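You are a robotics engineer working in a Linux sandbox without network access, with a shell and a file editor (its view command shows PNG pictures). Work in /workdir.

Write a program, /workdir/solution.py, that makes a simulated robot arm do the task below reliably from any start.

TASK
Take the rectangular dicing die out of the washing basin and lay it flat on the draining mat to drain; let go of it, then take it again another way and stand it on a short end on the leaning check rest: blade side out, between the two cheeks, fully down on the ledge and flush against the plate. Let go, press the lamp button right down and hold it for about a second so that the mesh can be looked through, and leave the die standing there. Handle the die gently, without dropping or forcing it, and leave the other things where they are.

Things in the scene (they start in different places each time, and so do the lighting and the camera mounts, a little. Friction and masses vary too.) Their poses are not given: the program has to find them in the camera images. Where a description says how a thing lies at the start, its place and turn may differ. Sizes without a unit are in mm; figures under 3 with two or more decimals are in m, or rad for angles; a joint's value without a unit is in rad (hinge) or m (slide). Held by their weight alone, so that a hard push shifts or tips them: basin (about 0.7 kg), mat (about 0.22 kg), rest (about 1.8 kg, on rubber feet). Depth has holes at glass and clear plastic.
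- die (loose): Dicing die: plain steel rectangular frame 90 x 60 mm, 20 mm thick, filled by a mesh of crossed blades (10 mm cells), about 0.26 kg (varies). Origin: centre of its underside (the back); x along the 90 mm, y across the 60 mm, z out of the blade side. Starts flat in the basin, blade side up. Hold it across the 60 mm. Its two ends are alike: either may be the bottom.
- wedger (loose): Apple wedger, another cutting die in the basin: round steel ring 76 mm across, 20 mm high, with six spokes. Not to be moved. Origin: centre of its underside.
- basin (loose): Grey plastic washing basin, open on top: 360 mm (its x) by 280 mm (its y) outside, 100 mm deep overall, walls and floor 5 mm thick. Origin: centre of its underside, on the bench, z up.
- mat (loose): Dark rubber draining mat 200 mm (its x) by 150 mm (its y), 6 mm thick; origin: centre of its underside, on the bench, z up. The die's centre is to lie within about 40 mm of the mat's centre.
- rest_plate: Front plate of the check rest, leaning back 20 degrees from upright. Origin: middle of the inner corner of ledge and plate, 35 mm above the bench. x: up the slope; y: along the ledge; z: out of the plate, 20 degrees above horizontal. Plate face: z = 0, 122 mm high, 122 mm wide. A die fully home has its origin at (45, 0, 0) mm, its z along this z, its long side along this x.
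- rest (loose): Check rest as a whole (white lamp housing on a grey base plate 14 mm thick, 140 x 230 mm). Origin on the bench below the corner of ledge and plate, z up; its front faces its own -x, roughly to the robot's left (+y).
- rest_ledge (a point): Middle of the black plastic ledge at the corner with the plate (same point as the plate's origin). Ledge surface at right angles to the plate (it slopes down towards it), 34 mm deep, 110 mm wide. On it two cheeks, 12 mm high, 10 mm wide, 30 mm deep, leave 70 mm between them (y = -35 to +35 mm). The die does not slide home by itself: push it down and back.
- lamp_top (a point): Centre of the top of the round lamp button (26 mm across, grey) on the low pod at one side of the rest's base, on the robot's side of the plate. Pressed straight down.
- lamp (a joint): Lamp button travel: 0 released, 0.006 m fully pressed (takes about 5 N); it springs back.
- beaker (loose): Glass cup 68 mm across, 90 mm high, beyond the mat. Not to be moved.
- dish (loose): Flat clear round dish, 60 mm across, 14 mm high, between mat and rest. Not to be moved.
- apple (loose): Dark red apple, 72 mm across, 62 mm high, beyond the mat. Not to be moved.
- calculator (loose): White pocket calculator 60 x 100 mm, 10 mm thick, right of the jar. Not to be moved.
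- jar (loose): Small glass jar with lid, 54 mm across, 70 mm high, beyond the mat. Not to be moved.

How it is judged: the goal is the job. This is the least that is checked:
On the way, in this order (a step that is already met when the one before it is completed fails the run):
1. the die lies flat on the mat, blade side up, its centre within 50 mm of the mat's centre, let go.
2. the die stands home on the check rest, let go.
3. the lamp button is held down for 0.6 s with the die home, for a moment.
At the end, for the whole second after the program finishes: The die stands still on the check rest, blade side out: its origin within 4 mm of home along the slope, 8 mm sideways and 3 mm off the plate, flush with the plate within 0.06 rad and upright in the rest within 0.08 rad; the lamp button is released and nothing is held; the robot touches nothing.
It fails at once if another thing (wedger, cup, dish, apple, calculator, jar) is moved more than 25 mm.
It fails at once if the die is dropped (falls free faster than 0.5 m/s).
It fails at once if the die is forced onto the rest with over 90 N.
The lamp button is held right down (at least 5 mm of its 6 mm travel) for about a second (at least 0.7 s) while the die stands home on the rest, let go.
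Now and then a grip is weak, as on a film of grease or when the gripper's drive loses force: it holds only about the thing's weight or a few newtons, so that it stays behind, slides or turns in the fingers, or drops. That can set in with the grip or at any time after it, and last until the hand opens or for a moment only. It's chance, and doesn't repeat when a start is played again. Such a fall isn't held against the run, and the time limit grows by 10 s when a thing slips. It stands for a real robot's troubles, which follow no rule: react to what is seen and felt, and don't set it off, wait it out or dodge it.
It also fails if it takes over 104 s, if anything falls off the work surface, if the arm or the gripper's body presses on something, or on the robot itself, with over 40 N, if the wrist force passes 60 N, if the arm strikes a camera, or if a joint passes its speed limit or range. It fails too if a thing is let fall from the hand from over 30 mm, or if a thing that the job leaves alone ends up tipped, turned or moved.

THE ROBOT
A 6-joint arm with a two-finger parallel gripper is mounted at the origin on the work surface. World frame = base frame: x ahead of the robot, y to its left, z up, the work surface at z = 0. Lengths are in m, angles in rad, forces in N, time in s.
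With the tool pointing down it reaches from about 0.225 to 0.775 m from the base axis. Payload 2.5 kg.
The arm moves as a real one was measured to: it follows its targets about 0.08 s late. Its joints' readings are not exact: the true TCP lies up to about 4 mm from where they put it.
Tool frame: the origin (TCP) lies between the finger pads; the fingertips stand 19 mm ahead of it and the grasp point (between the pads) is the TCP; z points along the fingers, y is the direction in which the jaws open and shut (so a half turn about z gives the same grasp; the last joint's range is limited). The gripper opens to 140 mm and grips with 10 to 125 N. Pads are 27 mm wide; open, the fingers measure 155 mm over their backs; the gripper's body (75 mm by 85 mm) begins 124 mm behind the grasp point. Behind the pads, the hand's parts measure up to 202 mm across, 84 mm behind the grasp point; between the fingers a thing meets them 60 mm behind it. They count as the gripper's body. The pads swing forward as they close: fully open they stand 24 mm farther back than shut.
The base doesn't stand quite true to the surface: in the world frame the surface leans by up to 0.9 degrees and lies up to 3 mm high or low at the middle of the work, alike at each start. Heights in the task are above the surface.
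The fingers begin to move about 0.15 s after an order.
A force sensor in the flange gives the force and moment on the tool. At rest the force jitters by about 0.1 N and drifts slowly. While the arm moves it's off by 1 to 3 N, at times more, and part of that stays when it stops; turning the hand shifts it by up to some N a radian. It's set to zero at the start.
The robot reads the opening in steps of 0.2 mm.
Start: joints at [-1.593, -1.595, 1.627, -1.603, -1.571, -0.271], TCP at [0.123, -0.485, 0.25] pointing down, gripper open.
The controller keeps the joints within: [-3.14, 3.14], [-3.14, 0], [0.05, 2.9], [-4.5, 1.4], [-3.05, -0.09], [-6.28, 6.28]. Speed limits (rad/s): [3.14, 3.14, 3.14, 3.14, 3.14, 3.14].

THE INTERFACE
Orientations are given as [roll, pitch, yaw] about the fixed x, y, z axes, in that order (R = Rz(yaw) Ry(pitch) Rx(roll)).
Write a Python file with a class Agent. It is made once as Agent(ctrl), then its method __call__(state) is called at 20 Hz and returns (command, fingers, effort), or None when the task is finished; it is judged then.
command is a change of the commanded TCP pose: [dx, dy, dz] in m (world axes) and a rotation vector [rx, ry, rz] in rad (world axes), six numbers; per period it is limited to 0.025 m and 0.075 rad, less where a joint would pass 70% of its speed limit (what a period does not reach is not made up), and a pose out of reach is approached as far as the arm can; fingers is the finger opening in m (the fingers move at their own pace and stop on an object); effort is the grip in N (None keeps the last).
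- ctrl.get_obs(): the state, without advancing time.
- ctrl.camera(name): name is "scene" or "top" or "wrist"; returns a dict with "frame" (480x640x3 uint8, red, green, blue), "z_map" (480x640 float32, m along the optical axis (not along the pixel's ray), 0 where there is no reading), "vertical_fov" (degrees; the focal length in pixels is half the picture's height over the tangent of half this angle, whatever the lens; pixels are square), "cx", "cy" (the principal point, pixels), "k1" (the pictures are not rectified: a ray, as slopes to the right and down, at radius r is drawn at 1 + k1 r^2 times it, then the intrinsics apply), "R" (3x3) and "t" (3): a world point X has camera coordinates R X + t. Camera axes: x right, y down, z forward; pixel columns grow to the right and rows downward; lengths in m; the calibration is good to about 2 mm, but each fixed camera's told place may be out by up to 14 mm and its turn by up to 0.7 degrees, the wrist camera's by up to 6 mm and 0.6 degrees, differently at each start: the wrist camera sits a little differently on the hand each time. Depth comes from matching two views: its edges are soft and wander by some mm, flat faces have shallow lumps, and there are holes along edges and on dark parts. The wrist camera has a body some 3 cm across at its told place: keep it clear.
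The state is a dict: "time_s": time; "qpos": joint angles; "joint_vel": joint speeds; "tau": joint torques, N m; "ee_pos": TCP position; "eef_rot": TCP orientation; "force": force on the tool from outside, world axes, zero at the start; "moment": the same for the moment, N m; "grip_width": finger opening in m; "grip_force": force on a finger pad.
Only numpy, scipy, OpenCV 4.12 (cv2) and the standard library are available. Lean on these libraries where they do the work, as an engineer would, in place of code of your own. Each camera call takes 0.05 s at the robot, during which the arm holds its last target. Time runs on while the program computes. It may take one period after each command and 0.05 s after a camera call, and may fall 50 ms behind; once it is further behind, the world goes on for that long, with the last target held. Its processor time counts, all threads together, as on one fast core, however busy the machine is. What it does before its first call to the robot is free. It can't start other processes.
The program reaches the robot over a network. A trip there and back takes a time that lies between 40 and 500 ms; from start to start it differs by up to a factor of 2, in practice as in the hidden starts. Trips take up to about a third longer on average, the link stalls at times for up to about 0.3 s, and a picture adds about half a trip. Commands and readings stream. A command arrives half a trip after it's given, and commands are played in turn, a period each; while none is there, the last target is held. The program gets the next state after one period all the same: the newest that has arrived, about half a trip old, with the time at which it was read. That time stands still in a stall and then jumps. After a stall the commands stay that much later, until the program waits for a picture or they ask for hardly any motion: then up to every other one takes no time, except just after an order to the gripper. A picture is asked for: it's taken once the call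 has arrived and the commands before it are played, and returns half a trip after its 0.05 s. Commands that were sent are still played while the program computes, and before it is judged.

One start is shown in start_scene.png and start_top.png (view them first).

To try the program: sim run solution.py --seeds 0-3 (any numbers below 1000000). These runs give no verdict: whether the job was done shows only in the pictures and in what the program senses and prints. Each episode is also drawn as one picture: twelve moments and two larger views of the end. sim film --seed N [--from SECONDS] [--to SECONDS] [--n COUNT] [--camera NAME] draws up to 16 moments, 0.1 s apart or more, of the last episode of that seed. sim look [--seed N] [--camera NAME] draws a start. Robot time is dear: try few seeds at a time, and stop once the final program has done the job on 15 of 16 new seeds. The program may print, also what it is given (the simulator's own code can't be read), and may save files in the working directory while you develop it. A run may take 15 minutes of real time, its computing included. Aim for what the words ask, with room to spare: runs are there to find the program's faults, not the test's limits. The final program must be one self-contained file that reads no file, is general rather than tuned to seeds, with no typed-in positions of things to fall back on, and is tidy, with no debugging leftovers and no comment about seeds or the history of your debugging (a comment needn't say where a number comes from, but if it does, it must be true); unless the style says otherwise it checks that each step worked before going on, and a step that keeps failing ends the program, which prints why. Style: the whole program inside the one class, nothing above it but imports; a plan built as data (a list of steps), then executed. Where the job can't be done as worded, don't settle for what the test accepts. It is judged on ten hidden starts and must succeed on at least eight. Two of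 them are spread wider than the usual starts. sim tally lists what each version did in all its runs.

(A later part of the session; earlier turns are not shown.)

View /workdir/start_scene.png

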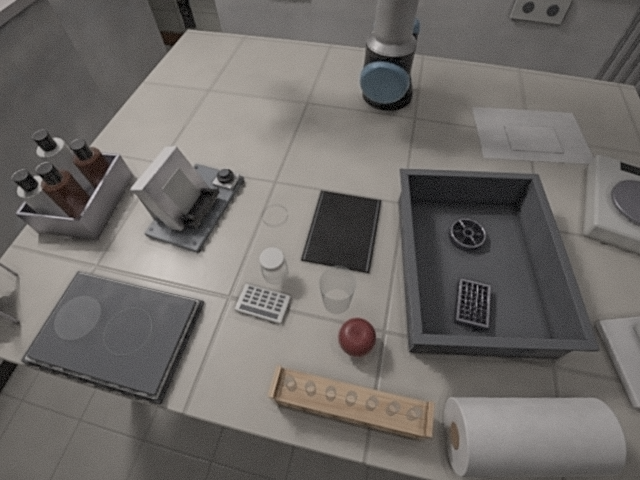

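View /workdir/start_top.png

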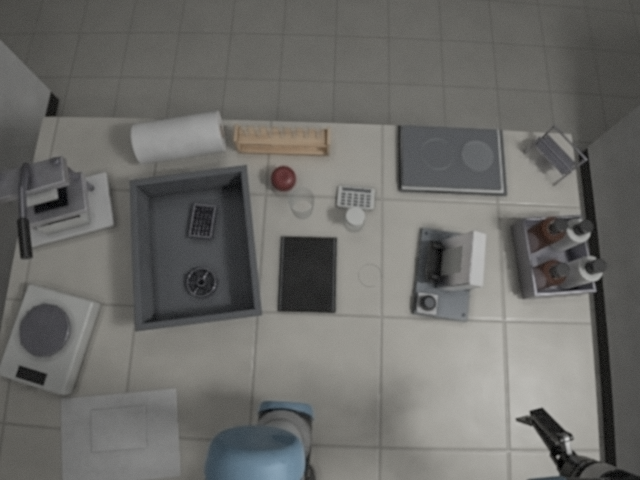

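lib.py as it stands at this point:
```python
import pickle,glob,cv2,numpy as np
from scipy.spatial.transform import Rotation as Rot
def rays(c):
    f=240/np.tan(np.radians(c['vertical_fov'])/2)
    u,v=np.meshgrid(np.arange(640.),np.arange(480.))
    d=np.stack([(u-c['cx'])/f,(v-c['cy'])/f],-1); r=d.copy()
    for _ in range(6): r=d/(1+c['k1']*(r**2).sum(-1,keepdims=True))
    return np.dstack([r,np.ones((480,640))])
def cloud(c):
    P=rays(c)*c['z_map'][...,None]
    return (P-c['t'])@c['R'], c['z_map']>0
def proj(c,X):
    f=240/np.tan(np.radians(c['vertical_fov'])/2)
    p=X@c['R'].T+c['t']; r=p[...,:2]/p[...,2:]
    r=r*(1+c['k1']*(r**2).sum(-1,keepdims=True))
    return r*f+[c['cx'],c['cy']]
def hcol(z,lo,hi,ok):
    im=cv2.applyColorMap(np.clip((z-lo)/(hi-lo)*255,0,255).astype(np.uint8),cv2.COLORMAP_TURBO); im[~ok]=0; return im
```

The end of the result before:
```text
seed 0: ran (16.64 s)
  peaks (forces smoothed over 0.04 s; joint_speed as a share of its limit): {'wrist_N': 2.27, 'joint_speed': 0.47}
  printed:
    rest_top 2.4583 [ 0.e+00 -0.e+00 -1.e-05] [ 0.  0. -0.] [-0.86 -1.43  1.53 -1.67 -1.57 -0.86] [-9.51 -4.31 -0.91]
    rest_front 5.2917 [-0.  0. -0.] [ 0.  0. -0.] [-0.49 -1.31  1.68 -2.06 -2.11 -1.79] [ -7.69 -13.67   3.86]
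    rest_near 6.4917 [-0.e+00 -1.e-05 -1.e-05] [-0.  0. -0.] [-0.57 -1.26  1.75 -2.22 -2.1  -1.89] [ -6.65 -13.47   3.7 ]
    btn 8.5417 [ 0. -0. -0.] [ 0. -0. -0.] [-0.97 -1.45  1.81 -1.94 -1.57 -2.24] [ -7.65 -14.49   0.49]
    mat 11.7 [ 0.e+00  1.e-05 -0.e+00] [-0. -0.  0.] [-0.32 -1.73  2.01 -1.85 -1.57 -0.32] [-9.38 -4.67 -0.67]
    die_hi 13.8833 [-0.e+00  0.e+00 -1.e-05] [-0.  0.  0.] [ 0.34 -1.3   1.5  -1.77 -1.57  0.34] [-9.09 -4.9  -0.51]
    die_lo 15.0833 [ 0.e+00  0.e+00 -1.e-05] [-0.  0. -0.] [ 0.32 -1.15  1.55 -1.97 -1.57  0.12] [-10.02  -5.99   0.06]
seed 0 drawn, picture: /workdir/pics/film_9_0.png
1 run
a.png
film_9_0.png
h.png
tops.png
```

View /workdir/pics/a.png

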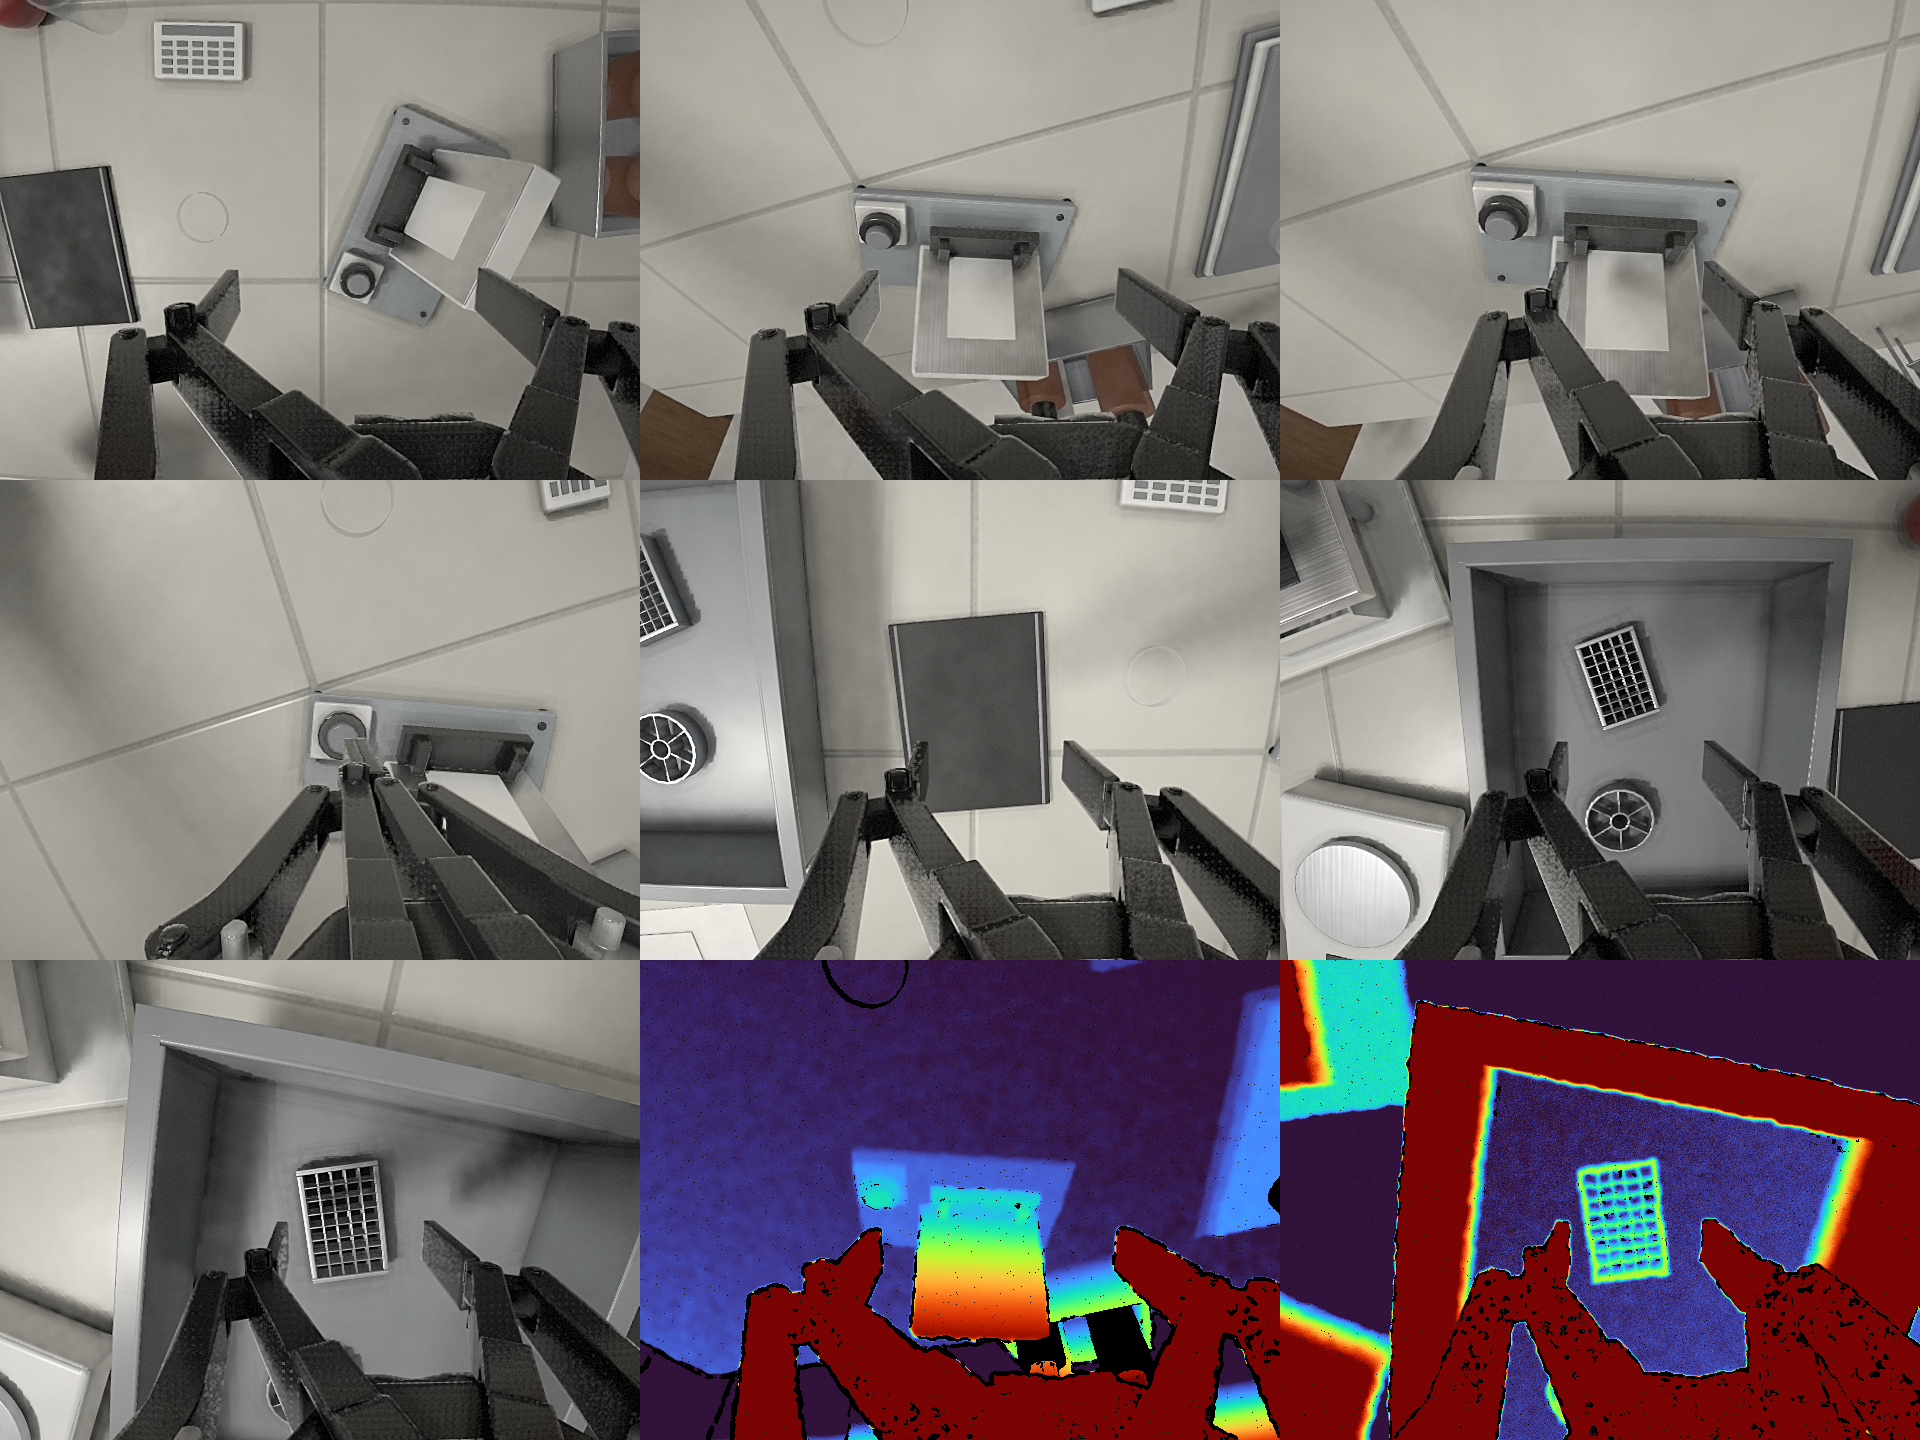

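```bash
cd /workdir; cat > v4.py <<'E'
from lib import *
log,pics=pickle.load(open('data/p1.pkl','rb'))
np.set_printoptions(precision=4,suppress=True,linewidth=150)
def plane(P):
    m=np.ones(len(P),bool)
    for t in (.01,.005,.003,.002,.002):
        c=P[m].mean(0); n=np.linalg.svd(P[m]-c,full_matrices=False)[2][2]; n*=np.sign(n[2]); r=(P-c)@n; m=abs(r)<t
    return c,n,r[m].std()
for k,(c,s) in pics.items():
    P,ok=cloud(c); Q=P[::3,::3][ok[::3,::3]]; Q=Q[abs(Q[:,2])<.012]; cc,n,sd=plane(Q); print(k,cc,n,sd,'z at .5,0',cc[2]-((np.array([.5,0])-cc[:2])@n[:2])/n[2])
def ortho(c,o,ex,ey,hx,hy,res):
    a=np.arange(-hx,hx+res/2,res); b=np.arange(-hy,hy+res/2,res)
    X=o+a[None,:,None]*ex+b[:,None,None]*ey
    uv=proj(c,X).astype(np.float32)
    return cv2.remap(c['frame'][...,::-1].copy(),uv[...,0],uv[...,1],cv2.INTER_CUBIC)
def ticks(im,res,step=.01):
    h,w=im.shape[:2]; s=int(round(step/res))
    for i in range(-20,21):
        for j in range(-20,21):
            cv2.circle(im,(w//2+i*s,h//2+j*s),2 if i==0 or j==0 else 1,(0,0,255),-1)
    return im
c=pics['rest_front'][0]; P,ok=cloud(c)
cc,n,sd=plane(P[270:360,290:390][ok[270:360,290:390]]); print('plate',cc,n,sd,np.degrees(np.arcsin(n[2])))
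ey=np.cross([0,0,1],n); ey/=np.linalg.norm(ey); u=np.cross(n,ey)
o=cc+u*(.035-.001-cc[2])/u[2]; print(o,ey,u)
out=[ticks(ortho(c,o+u*.04,ey,-u,.1,.1,.00025),.00025)]
c=pics['die_lo'][0]; P,ok=cloud(c); o2=np.median(P[210:310,310:380].reshape(-1,3),0); o2[2]=np.percentile(P[210:310,310:380,2],90); print(o2)
y=.33
out.append(ticks(ortho(c,o2,np.array([np.sin(y),-np.cos(y),0]),-np.array([np.cos(y),np.sin(y),0]),.05,.05,.000125),.000125))
# rest height map from all views
f=np.cross(ey,[0,0,1]); 
for k in ('rest_top','rest_front'):
    P,ok=cloud(pics[k][0]); Q=P[ok]-[o[0],o[1],0]; H=np.zeros((200,200))-1
    i=np.round(Q@f/.0015+100).astype(int); j=np.round(Q@ey/.0015+100).astype(int); m=(i>=0)&(i<200)&(j>=0)&(j<200)&(Q[:,2]<.17)
    np.maximum.at(H,(i[m],j[m]),Q[m,2])
    out.append(ticks(cv2.resize(hcol(H,0,.16,H>-1),(801,801),interpolation=0),.000375,.03))
    print(k); print((H[40:150:4,10:170:6]*1000).clip(-9).round().astype(int))
cv2.imwrite('pics/a.png',np.vstack([np.hstack(out[:2]),np.hstack(out[2:])]))
for st,p,r,w in log[::5]: print(round(st['time_s'],2),st['force'].round(1),st['moment'].round(2),st['eef_rot'].round(2),(st['ee_pos']-p).round(3),st['grip_width'],w)
E
python3 v4.py
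```

View /workdir/pics/a.png

View /workdir/pics/film_9_0.png

```text
rest_top [ 0.4678 -0.2703 -0.0001] [0.0089 0.0015 1.    ] 0.0008157810997856438 z at .5,0 -0.0007661348753752121
rest_front [ 0.459  -0.3132  0.0034] [0.0134 0.0107 0.9999] 0.0008171305672454659 z at .5,0 -0.00047127951224226316
rest_near [ 0.4603 -0.3518  0.0035] [0.0137 0.0098 0.9999] 0.0007869701391087897 z at .5,0 -0.0005203141533221974
btn [ 0.3585 -0.2951  0.0006] [0.0148 0.0075 0.9999] 0.0007351815398522779 z at .5,0 -0.003721860535762263
mat [ 0.4758 -0.0399 -0.0015] [ 0.0072 -0.0028  1.    ] 0.0010864427843146642 z at .5,0 -0.001594238635359594
die_hi [ 0.5539  0.3175 -0.0014] [0.016  0.0133 0.9998] 0.0010737769504421822 z at .5,0 0.0037157686157340726
die_lo [ 0.6071  0.3443 -0.0018] [0.0209 0.0187 0.9996] 0.0010835247907461237 z at .5,0 0.006838412215692777
plate [ 0.4824 -0.4351  0.1012] [0.3572 0.8746 0.3279] 0.0007892299413587109 19.138825966141056
[ 0.4912 -0.4135  0.034 ] [-0.9258  0.3781  0.    ] [-0.124  -0.3035  0.9447]
[0.5584 0.3261 0.0187]
rest_top
[[  0   0  -1  -1   1   6  -9  -9  -9  -9  -9  -9  -9  -9  -9 117  -9  -9 118  -9  -9  -9  -9  -9  -9  -9  -9]
 [  1   0  -1   1   0   7  -9  -9 127  -9 128 126 127  -9  -9  -9  -9  -9 127  -9  -9  -9  -9  -9  -9  32  15]
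 [ -1   0  -1   0   2  -9  27  -9  -9 134  -9 134  -9  -9  -9 134 135  -9  -9  -9  -9  -9  -9  -9  -9  19  16]
 [  0  -1   0   0   0  11  26  -9  -9 139 140 140  -9 139 139 140 139 140 140  -9  -9  -9  -9  -9  -9  -9  16]
 [  0   0   0   0  -1  12  20  -9  -9  -9 141 142 142 142 141 143 142 142  -9  -9  -9  -9  -9  -9  -9  20  16]
 [ -2   0   0  -1   0  -9  -9  -9  -9 144 143 145 143 144 144 144 144 145  -9  -9  -9  -9  -9  -9  -9  -9  16]
 [ -9   0   0  -1  -1  12  15  -9  -9 146 146 147 146 145 145 145 147 146 147  -9  -9  -9  -9  -9  -9  16  16]
 [  0  -1   0   0  -1  11  14  46  -9 148 148 148 148 148 149 148 149 148 153  -9  -9  -9 149  -9  -9  16  16]
 [ -1  -1  -1   0  -1   9  15  -9  -9 149 150 150 149 147 149 149 151 148 158 146 151 149 147  -9  20  16  16]
 [ -1  -9   1   1   1  -9  14  23  -9 135 135 132 132 133 135 131 135 134 164 158 134 135 133  -9  16  17  15]
 [  1   0  -1   0   0  11  15  14  82 116 116 117 119 118 117 115 116 118 113 112 118 112 112  67  15  15  16]
 [  0   0   0   0   0   9  14  15  65 104 102 100 100  96 100 100  93  98 101 101 101 102  98  -9  15  15  15]
 [ -9   0   0  -1  -1  10  14  14  38  83  83  84  83  81  80  85  82  80  84  87  79  82  81  43  15  15  -9]
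 [  0  -1   1  -1  -1   8  14  14  19  69  68  66  64  68  64  69  69  68  70  67  67  68  68  -9  15  16  15]
 [  0  -1  -1  -1   1  11  13  13  22  55  45  48  50  55  48  48  51  50  47  51  50  49  46  17  15  -9  21]
 [ -1  -1  -1  -2  -1  12  15  13  14  24  37  49  37  36  35  36  37  36  36  38  48  37  24  16  15  28  32]
 [ -1  -1   0  -1  -1  13  15  13  14  23  38  51  39  38  39  38  39  38  39  -9  52  40  23  15  15  28  38]
 [ -2  -1  -1   0  -9  10  13  15  16  23  41  52  40  41  40  41  39  41  42  41  52  41  -9  15  15  31  43]
 [  0  -1  -1   0  -2   9  14  15  13  19  43  55  43  42  43  44  43  41  43  43  55  41  26  16  14  36  47]
 [ -2  -2  -1  -1  -1   9  13  13  14  20  45  57  44  46  43  45  46  45  46  46  54  46  30  15  16  37  47]
 [ -1  -2  -1  -1  -2  11  13  14  13  16  46  47  46  47  47  45  45  46  46  46  46  45  14  14  15  26  39]
 [ -1  -2   0  -1  -1  11  -9  15  13  15  14  14  12  15  15  14  16  14  15  14  15  13  15  13  13  28  38]
 [ -1  -3  -1  -1  -2   8  14  15  15  15  14  15  13  15  14  14  14  15  14  15  14  15  15  15  15  27  24]
 [ -1   0  -2  -1   0  10  12  13  15  13  15  16  13  15  14  14  13  14  14  14  15  14  14  15  12  14  14]
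 [ -1  -1  -2   1   0   1   0   0   0   0   1   2   1   0   7   4   1   1   0   0   0   1   1   0   1   0   1]
 [  0   0   0  -1   0  -1  -9   0   0  -1   0   0   1   0   0  -1  -2  -1   0  -1   0   0  -1  -2   0   0  -1]
 [ -1  -1  -1  -2  -1  -1   0  -1   0  -1   1  -2   1  -1   1   0  -1  -1  -1  -2   1  -1   0  -1   1   1   1]
 [ -1  -1  -1  -1  -1  -3   0  -1  -1  -1  -1   0   0  -1  -1   0  -1   0   0   0  -1   0   1   0  -1   0   2]]
rest_front
[[  6   5  -9   5  12  -9  -9  -9  -9  -9  -9  -9  -9  -9  -9  -9  -9  -9  -9  -9  -9  -9  -9  -9  17  18  -9]
 [  6   5   5   4  -9  -9  -9  -9  -9  -9  -9  -9  -9  -9  -9  -9  -9  -9  -9  -9  -9  -9 133  21  20  -9  -9]
 [ -9   5  -9   4  -9  -9  -9  -9  -9  -9  -9  -9  -9  -9  -9 142  -9  -9  -9 140  -9  -9 110  -9  -9  -9  -9]
 [ -9  -9   7  -9  10  20  -9  -9  -9  -9  -9  -9  -9 142  -9  -9  -9  -9  -9  -9  -9  -9 109  -9  20  20  -9]
 [  4  -9   5   6  -9  18  -9  -9  -9  -9  -9  -9  -9  -9  -9  -9  -9  -9  -9  -9  -9 146 102  21  21  21  -9]
 [  2   2   5  -9  -9  -9  -9  -9  -9  -9  -9  -9  -9  -9  -9  -9 148  -9  -9  -9  -9  -9 104  21  20  21  23]
 [ -9   3  -9   5   9  18  38  -9  -9  -9  -9  -9 151  -9  -9  -9 151 151  -9  -9 152 151  -9  19  20  21  22]
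 [ -9  -9   4   4  -9  -9  20  96  -9 152  -9 152  -9 153  -9  -9  -9 153 153  -9 153 153  -9  19  20  -9  21]
 [  3   4   4   3  -9  -9  -9  -9 153 152 153 153 153 154 153 153 154 154 153 154 154 155  -9  19  -9  19  20]
 [ -9   4   4  -9   8  19  -9  68 134 142 143 140 138 143 143 142 141 140 148 142 143 146  60  20  -9  19  20]
 [  4   3   4  -9  -9  18  20  -9 121 123 126 129 124 121 123 123 124 125 126 123 122 120  89  20  -9  -9  21]
 [  4   2   4   4  -9  19  20  24  -9 108 104 107 104 111 106 105 109 109 105 105 107 107  76  19  19  -9  -9]
 [  4   2   4   4  -9  18  19  23  83  89  90  86  91  88  89  90  91  90  89  88  89  92  53  19  -9  -9  -9]
 [  3  -9  -9   3  -9  19  18  18  46  72  72  69  71  76  71  70  71  74  74  72  74  69  35  19  -9  -9  -9]
 [  3   2  -9   3   9  19  19  19  34  52  53  53  53  56  56  55  57  51  54  55  57  53  36  19  -9  -9  -9]
 [  4   1  -9   4  -9  17  19  19  -9  43  53  52  41  42  41  -9  41  41  41  53  50  39  18  19  29  -9  -9]
 [  4   2   3   3   7  17  16  18  -9  42  54  54  43  -9  43  43  41  43  -9  56  53  30  -9  20  -9  39  -9]
 [  4   2  -9   3   9  18  18  17  -9  42  -9  56  45  44  -9  44  42  -9  44  56  50  29  -9  19  30  -9  -9]
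 [  3   2   2   3   7  17  -9  17  -9  44  -9  60  47  -9  47  47  45  47  47  58  47  27  17  19  28  43  53]
 [  2   3  -9   2   7  17  18  18  18  18  53  53  50  17  49  50  47  49  49  58  49  -9  18  20  29  -9  53]
 [  2   3 141   3  -9  -9  -9  17  17  47  49  50  50  50  50  51  50  50  50  50  50  21  -9  20  31  44  53]
 [  3   2   3   3   6  16  18  19  17  17  18  17  18  -9  19  19  -9  19  18  18  17  20  19  19  30  42  43]
 [  3  -9   2   3   5  -9  18  17  18  17  18  17  19  18  19  18  17  -9  17  18  19  19  20  17  29  31  30]
 [  2   2   3   3   3  15  18  17  17  17  19  17  17  17  17  18  17  18  18  17  18  18  18  18  19  18  17]
 [  2   3   0  -9   3  11   4   2   3   3   2   3   4   3   3   2   5   4   5   3   5   4  -9   4   5   4   3]
 [  3   2   2   1 120   2   3   2   3   4   3   3   5   3   3   2   4   3   3   3   4   5   3   4   4   5   4]
 [ -9   2   1   2   2   1   3   3   3  -9   3   5   4  -9   3   3   3   4   4   2   4   5   3   5  -9   4  -9]
 [  2   3   3   2   2   1 157   1   3   2   1   3   3   3   3   3   3   5   3   4   4   4   4   3   4   4   4]]
0.0 [0. 0. 0.] [-0. -0.  0.] [ 3.14 -0.   -1.32] [-0.001 -0.     0.   ] 0.14007 0.14
0.21 [-1.6  0.   0.1] [-0.04  0.12  0.  ] [ 3.14  0.   -1.31] [-0.019 -0.009  0.002] 0.14007 0.14
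0.45 [-1.9 -0.5  0.4] [-0.08  0.18 -0.01] [ 3.14  0.   -1.24] [-0.041 -0.019  0.004] 0.14007 0.14
0.71 [-4.2 -0.4  0.3] [-0.01  0.13 -0.  ] [ 3.14 -0.   -1.07] [-0.055 -0.025  0.005] 0.14007 0.14
0.94 [-4.9 -1.6 -0.9] [-0.03  0.16  0.01] [ 3.14 -0.   -0.87] [-0.065 -0.03   0.006] 0.14007 0.14
1.21 [-5.   0.1 -0.7] [-0.05  0.2   0.03] [ 3.14 -0.   -0.61] [-0.06  -0.028  0.005] 0.14007 0.14
1.45 [-7.6 -3.3 -0.4] [-0.08  0.24  0.05] [ 3.14 -0.   -0.38] [-0.052 -0.024  0.005] 0.14007 0.14
1.7 [-8.8 -3.4 -0.4] [-0.12  0.28  0.07] [-3.14 -0.   -0.17] [-0.035 -0.016  0.003] 0.14007 0.14
1.96 [-8.1 -4.5 -0.5] [-0.11  0.24  0.08] [-3.14  0.   -0.04] [-0.009 -0.004  0.001] 0.14007 0.14
2.19 [-9.7 -4.4 -1.1] [-0.15  0.31  0.08] [-3.14  0.   -0.  ] [-0.  0. -0.] 0.14007 0.14
2.46 [-9.5 -4.3 -0.9] [-0.16  0.34  0.08] [-3.14  0.   -0.  ] [-0. -0.  0.] 0.14007 0.14
2.94 [-9.1 -4.3 -0.4] [-0.17  0.34  0.07] [3.14 0.   0.01] [-0.003 -0.001  0.003] 0.14007 0.14
3.17 [-10.1  -5.6  -0.4] [-0.17  0.32  0.08] [3.12 0.03 0.08] [-0.007 -0.002  0.006] 0.14007 0.14
3.43 [-10.8  -6.6   0.8] [-0.13  0.25  0.1 ] [3.09 0.09 0.22] [-0.009 -0.002  0.008] 0.14007 0.14
3.69 [-10.5  -8.6   1. ] [-0.02  0.12  0.09] [3.06 0.18 0.41] [-0.01  -0.003  0.009] 0.14007 0.14
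3.94 [-10.6  -9.2   0.7] [0.12 0.03 0.1 ] [3.05 0.28 0.63] [-0.01  -0.003  0.009] 0.14007 0.14
4.19 [ -9.  -12.1   2.5] [ 0.26 -0.02  0.1 ] [3.06 0.38 0.85] [-0.008 -0.002  0.008] 0.14007 0.14
4.44 [ -8.1 -12.9   3.1] [ 0.37 -0.06  0.11] [3.09 0.47 1.05] [-0.006 -0.002  0.006] 0.14007 0.14
4.68 [ -8.3 -14.1   4.1] [ 0.47 -0.04  0.1 ] [3.12 0.52 1.2 ] [-0.003 -0.001  0.003] 0.14007 0.14
4.93 [ -7.1 -13.    3.5] [ 0.52 -0.04  0.09] [3.14 0.55 1.27] [-0.  0.  0.] 0.14007 0.14
5.19 [ -7.5 -13.7   3.7] [ 0.49 -0.02  0.09] [-3.14  0.55  1.27] [ 0.  0. -0.] 0.14007 0.14
5.65 [ -7.7 -13.1   4.4] [ 0.51 -0.03  0.1 ] [3.14 0.55 1.27] [0.005 0.017 0.014] 0.14007 0.085
5.9 [ -7.4 -15.1   4.8] [ 0.48 -0.02  0.1 ] [3.14 0.55 1.27] [0.008 0.025 0.021] 0.10511000000000001 0.085
6.14 [ -7.7 -14.5   3.2] [ 0.42 -0.02  0.1 ] [-3.14  0.55  1.27] [0.    0.001 0.001] 0.08510000000000001 0.085
6.38 [ -6.8 -13.4   3.7] [ 0.5  -0.04  0.1 ] [-3.14  0.55  1.27] [-0. -0. -0.] 0.08510000000000001 0.085
6.86 [ -6.6 -13.2   3.5] [ 0.56 -0.1   0.12] [-3.14  0.55  1.27] [ 0.014 -0.001 -0.011] 0.08510000000000001 0
7.1 [ -6.1 -12.7   3.2] [ 0.43 -0.09  0.14] [-3.14  0.45  1.27] [ 0.037 -0.004 -0.029] 0.05221 0
7.36 [ -7.  -14.2   2.4] [-0.09  0.17  0.12] [-3.14  0.22  1.27] [ 0.032 -0.004 -0.024] 0.0 0
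7.58 [ -6.8 -14.7  -0.2] [-0.45  0.3   0.15] [-3.14  0.05  1.27] [ 0.009 -0.001  0.002] 0.0 0
7.86 [ -6.4 -14.3   2.5] [-0.5   0.24  0.15] [3.14 0.   1.27] [ 0.    -0.001  0.05 ] 0.0 0
8.11 [ -7.3 -14.4  -1. ] [-0.51  0.23  0.16] [-3.14 -0.    1.27] [-0.     0.     0.014] 0.0 0
8.36 [ -7.8 -14.9   0.4] [-0.51  0.26  0.16] [-3.14 -0.    1.27] [-0.  0. -0.] 0.0 0
8.82 [ -8.1 -14.4   0.2] [-0.5   0.27  0.16] [3.14 0.   1.27] [ 0.    -0.    -0.008] 0.0 0.085
9.07 [ -8.2 -15.3  -1.5] [-0.52  0.26  0.16] [-3.14 -0.    1.27] [-0.     0.    -0.049] 0.00989 0.085
9.32 [ -6.8 -13.9   0.7] [-0.48  0.25  0.13] [3.14 0.   1.27] [-0.    -0.003 -0.013] 0.07452 0.085
9.57 [ -7.4 -13.6  -0.5] [-0.37  0.25  0.15] [3.14 0.   1.26] [-0.002 -0.026  0.004] 0.08510000000000001 0.085
9.82 [ -7.4 -14.3  -0.5] [-0.57  0.27  0.16] [-3.14  0.    1.18] [-0.004 -0.053  0.008] 0.08510000000000001 0.085
10.07 [ -8.4 -12.5  -1.2] [-0.5   0.3   0.13] [-3.14  0.    1.01] [-0.005 -0.069  0.01 ] 0.08510000000000001 0.085
10.31 [ -9.9 -12.5  -0. ] [-0.42  0.34  0.13] [3.14 0.   0.79] [-0.005 -0.076  0.011] 0.08510000000000001 0.085
10.56 [-9.3 -9.3 -0. ] [-0.31  0.34  0.12] [ 3.14 -0.    0.55] [-0.005 -0.072  0.01 ] 0.08510000000000001 0.085
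10.82 [-10.7  -8.7  -0.1] [-0.22  0.34  0.1 ] [ 3.14 -0.    0.31] [-0.004 -0.056  0.008] 0.08510000000000001 0.085
11.05 [-8.2 -5.1 -0.1] [-0.15  0.32  0.09] [ 3.14 -0.    0.14] [-0.002 -0.035  0.005] 0.08510000000000001 0.085
11.32 [-10.4  -4.7  -0.7] [-0.1   0.33  0.07] [-3.14  0.    0.02] [-0.    -0.004  0.001] 0.08510000000000001 0.085
11.56 [-9.4 -4.8 -0.2] [-0.17  0.31  0.07] [-3.14  0.    0.  ] [-0.  0. -0.] 0.08510000000000001 0.085
12.02 [-9.2 -4.5 -0.6] [-0.18  0.31  0.09] [ 3.14 -0.   -0.  ] [-0.003 -0.01  -0.001] 0.08510000000000001 0.085
12.28 [-10.5  -4.8  -0.4] [-0.31  0.39  0.09] [ 3.14  0.   -0.  ] [-0.013 -0.049 -0.003] 0.08510000000000001 0.085
12.53 [-10.2  -3.9  -0.3] [-0.26  0.37  0.08] [ 3.14  0.   -0.  ] [-0.02  -0.073 -0.004] 0.08510000000000001 0.085
12.78 [-9.3 -4.4 -1.2] [-0.19  0.3   0.08] [ 3.14 -0.   -0.  ] [-0.021 -0.078 -0.005] 0.08510000000000001 0.085
13.03 [-9.2 -5.9 -0.1] [-0.12  0.31  0.08] [-3.14 -0.    0.  ] [-0.018 -0.065 -0.004] 0.08510000000000001 0.085
13.26 [-9.6 -3.9 -0.4] [-0.11  0.3   0.07] [-3.14  0.    0.  ] [-0.01  -0.036 -0.002] 0.08510000000000001 0.085
13.53 [-9.5 -3.2  0.2] [-0.02  0.27  0.08] [-3.14 -0.    0.  ] [-0.    -0.001 -0.   ] 0.08510000000000001 0.085
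13.78 [-9.3 -4.9 -0.2] [-0.19  0.3   0.07] [3.14 0.   0.  ] [-0.  0. -0.] 0.08510000000000001 0.085
14.23 [-10.   -4.9   1. ] [-0.19  0.38  0.08] [-3.14 -0.    0.  ] [-0.014 -0.     0.033] 0.08510000000000001 0.085
14.48 [-10.6  -4.7   2.3] [-0.18  0.39  0.08] [-3.14 -0.    0.08] [-0.022  0.     0.054] 0.08510000000000001 0.085
14.74 [-9.3 -6.6 -2.4] [-0.23  0.21  0.1 ] [3.14 0.   0.19] [-0.001 -0.     0.002] 0.08510000000000001 0.085
14.99 [-9.5 -6.2  0. ] [-0.24  0.33  0.1 ] [3.14 0.   0.2 ] [-0. -0. -0.] 0.08510000000000001 0.085
```

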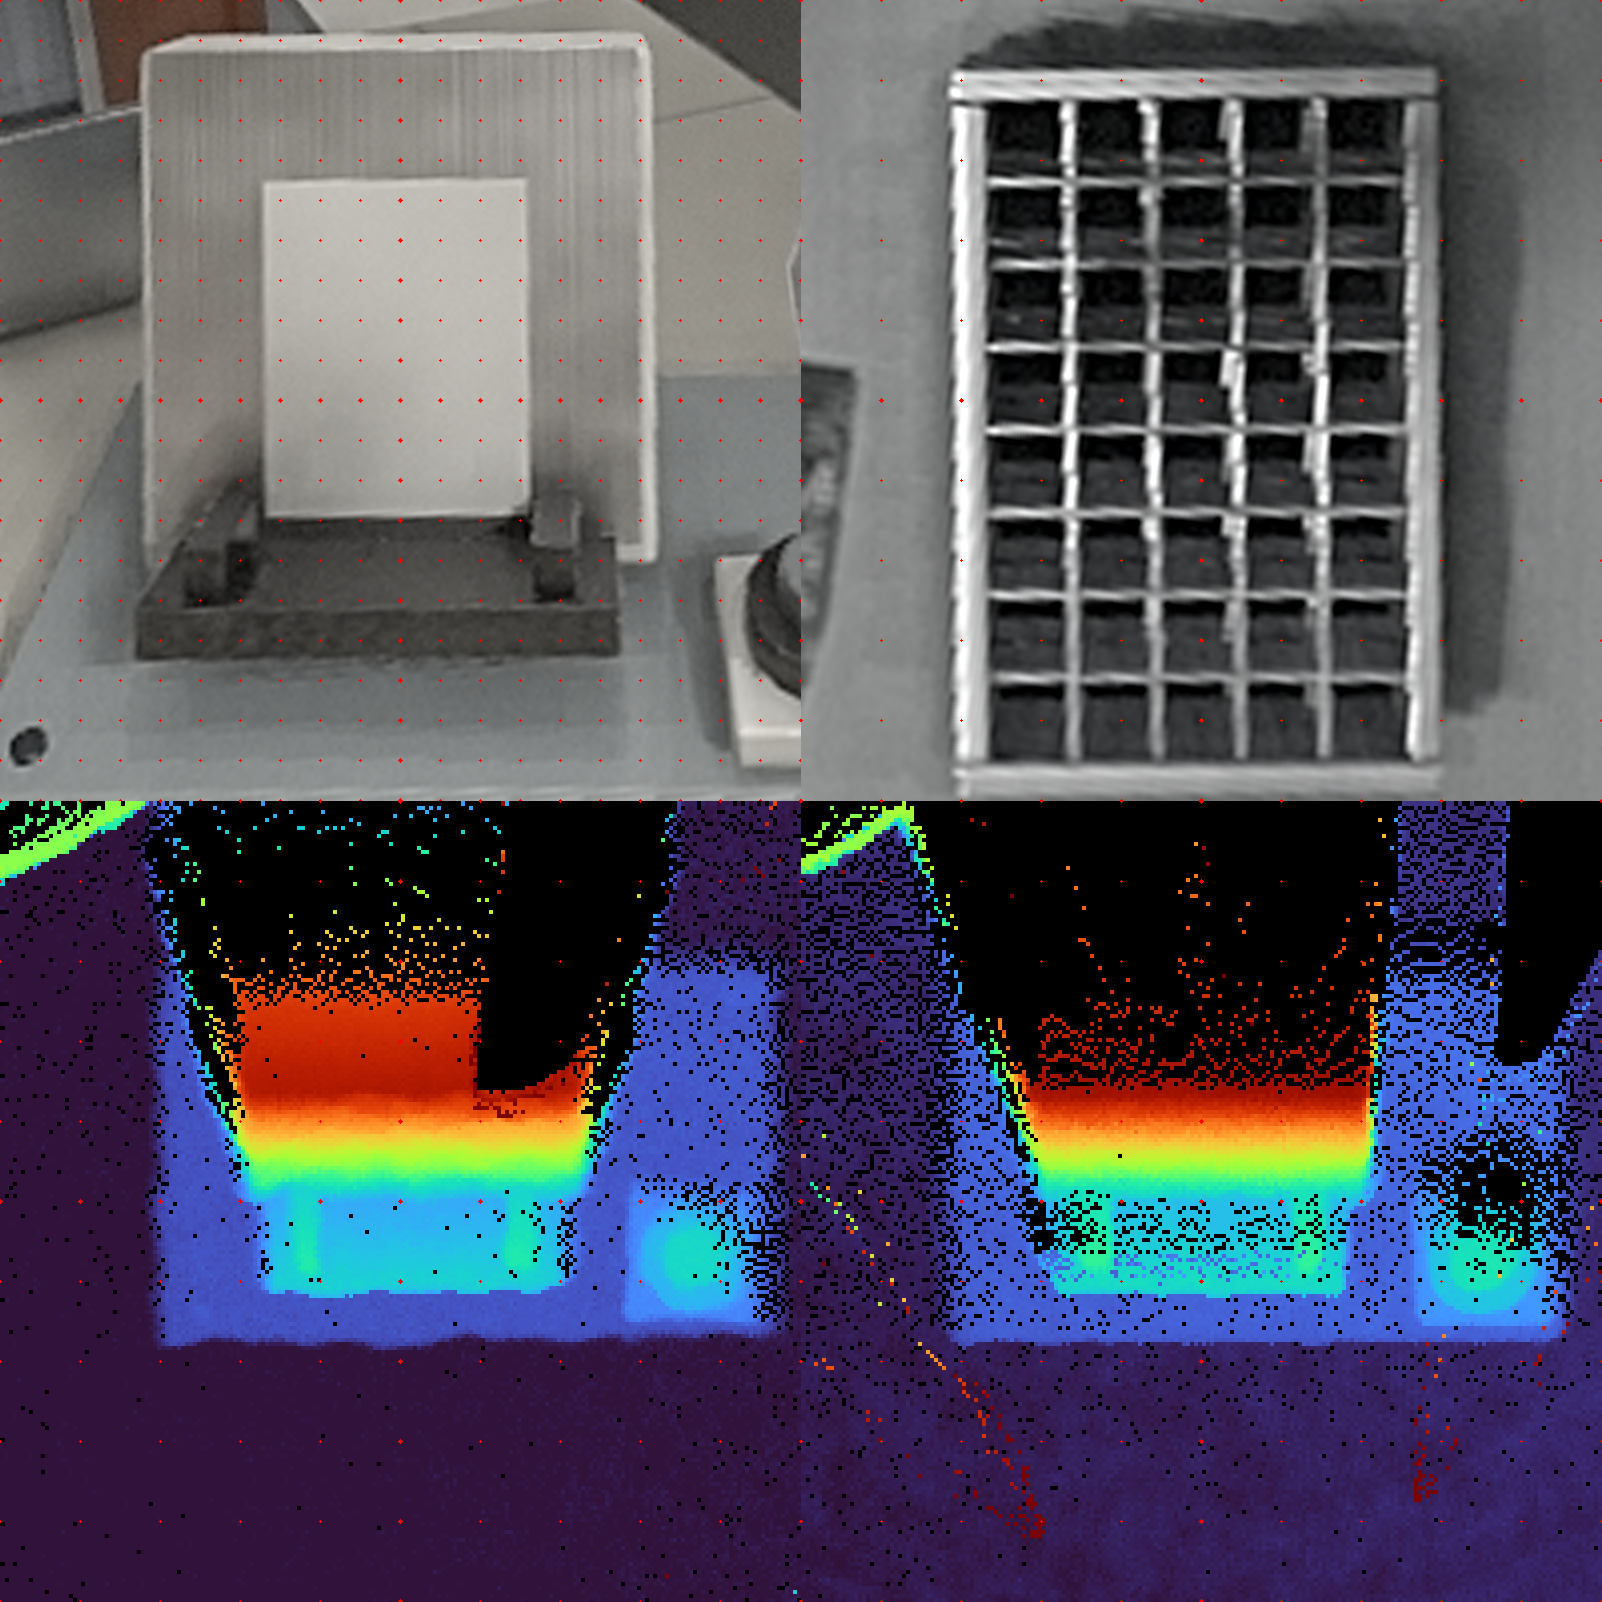

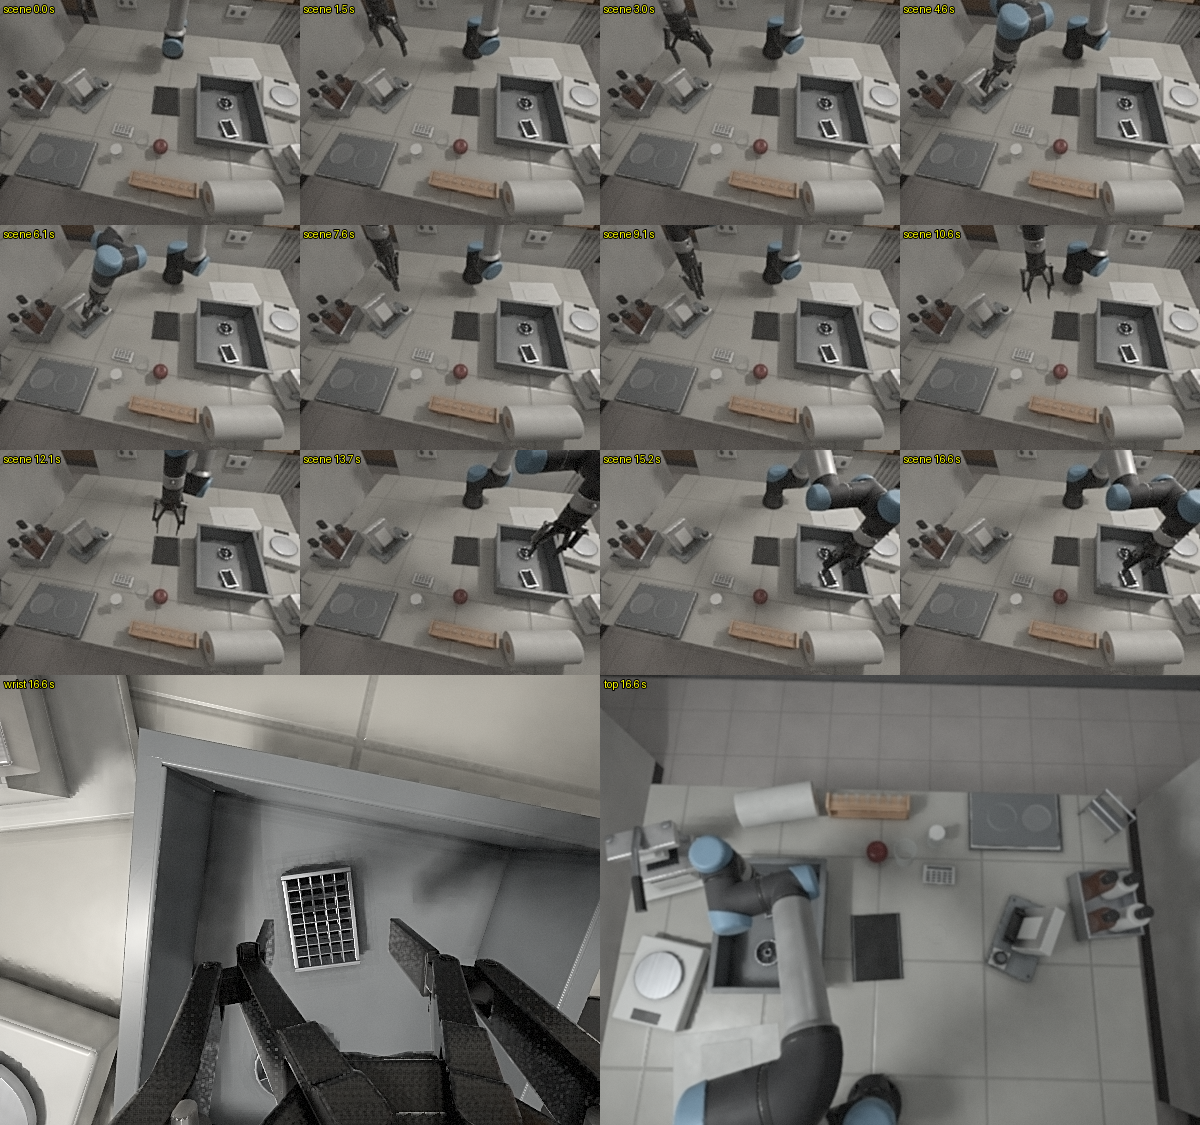

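```bash
cd /workdir; cat > v5.py <<'E'
from lib import *
np.set_printoptions(precision=1,suppress=True,linewidth=150)
log,pics=pickle.load(open('data/p1.pkl','rb'))
L=[(d['wrist'],d['st']) for d in [pickle.load(open(f,'rb')) for f in sorted(glob.glob('data/s*.pkl'))]]+[pics['rest_top'],pics['mat']]
rows=[]
for c,st in L:
    R=Rot.from_euler('xyz',st['eef_rot']).as_matrix(); w=st['grip_width']
    back=.1*(.9988-np.sqrt(1-(w/.2-.049)**2)); r=[]
    P,ok=cloud(c); T=(P-st['ee_pos'])@R
    for sg in(-1,1):
        pts=np.array([[.0135,sg*w/2,.019-back],[-.0135,sg*w/2,.019-back],[.0135,sg*(w/2+.0075),.019-back],[.0135,sg*w/2,-.03-back]])
        uv=proj(c,pts@R.T+st['ee_pos']); u,v=(uv[0]+[sg*15,20]).astype(int)
        im=cv2.resize(c['frame'][v-40:v+40,u-40:u+40,::-1],None,fx=4,fy=4,interpolation=cv2.INTER_CUBIC)
        for q in uv: cv2.circle(im,tuple(((q-[u-40,v-40]+.5)*4).astype(int)),3,(0,0,255),-1)
        r.append(im)
        m=ok&(abs(T[...,1]-sg*w/2)<.012)&(T[...,2]<.005-back)&(T[...,2]>-.02-back)&(abs(T[...,0])<.007)
        print(sg,m.sum(),np.median(T[m],0)*1000,T[m][:,1].std()*1000,end=' | ')
    print()
    r.append(cv2.resize(hcol(T[v-40:v+40,u-40:u+40,2],-.08,.03,ok[v-40:v+40,u-40:u+40]),None,fx=4,fy=4,interpolation=0))
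    rows.append(np.hstack(r))
cv2.imwrite('pics/a.png',np.hstack([np.vstack(rows[:5]),np.vstack(rows[5:])]))
E
python3 v5.py
```

View /workdir/pics/a.png

```text
-1 352 [  0.1 -67.4 -31.4] 2.1155302763123967 | 1 624 [  0.4  72.5 -32.8] 0.4461436683055508 | 
-1 321 [  0.6 -68.9 -32.2] 0.3042886001978019 | 1 632 [  0.1  71.1 -32.3] 0.6136907208850743 | 
-1 354 [  0.1 -67.7 -33.2] 1.8361958618610459 | 1 623 [  0.3  71.6 -33. ] 1.1712356151439702 | 
-1 302 [  1.  -68.5 -33.3] 0.3511270974370582 | 1 617 [  0.5  70.8 -32.5] 0.512283400631098 | 
-1 382 [  0.6 -72.8 -33.3] 0.3956033597836335 | 1 610 [  0.3  66.9 -33.5] 1.1279674837140243 | 
-1 262 [  1.4 -67.3 -32.3] 0.4459815088827274 | 1 594 [  0.5  72.3 -32. ] 0.5647501865210589 | 
-1 319 [  0.2 -70.2 -34.3] 0.3842200196582525 | 1 604 [  0.4  69.4 -32.4] 0.4859615876406825 | 
-1 302 [ -0.4 -66.8 -32.3] 1.7703941944548505 | 1 656 [  0.3  72.9 -32.4] 0.42809488829755515 | 
-1 345 [  0.4 -66.8 -31.5] 2.046253851732645 | 1 628 [  0.4  72.5 -33.4] 0.4884712699768295 | 
-1 99 [  1.5 -39.9 -16.7] 3.416526615776764 | 1 369 [ -0.4  45.6 -14.7] 0.4175986225844894 |
```

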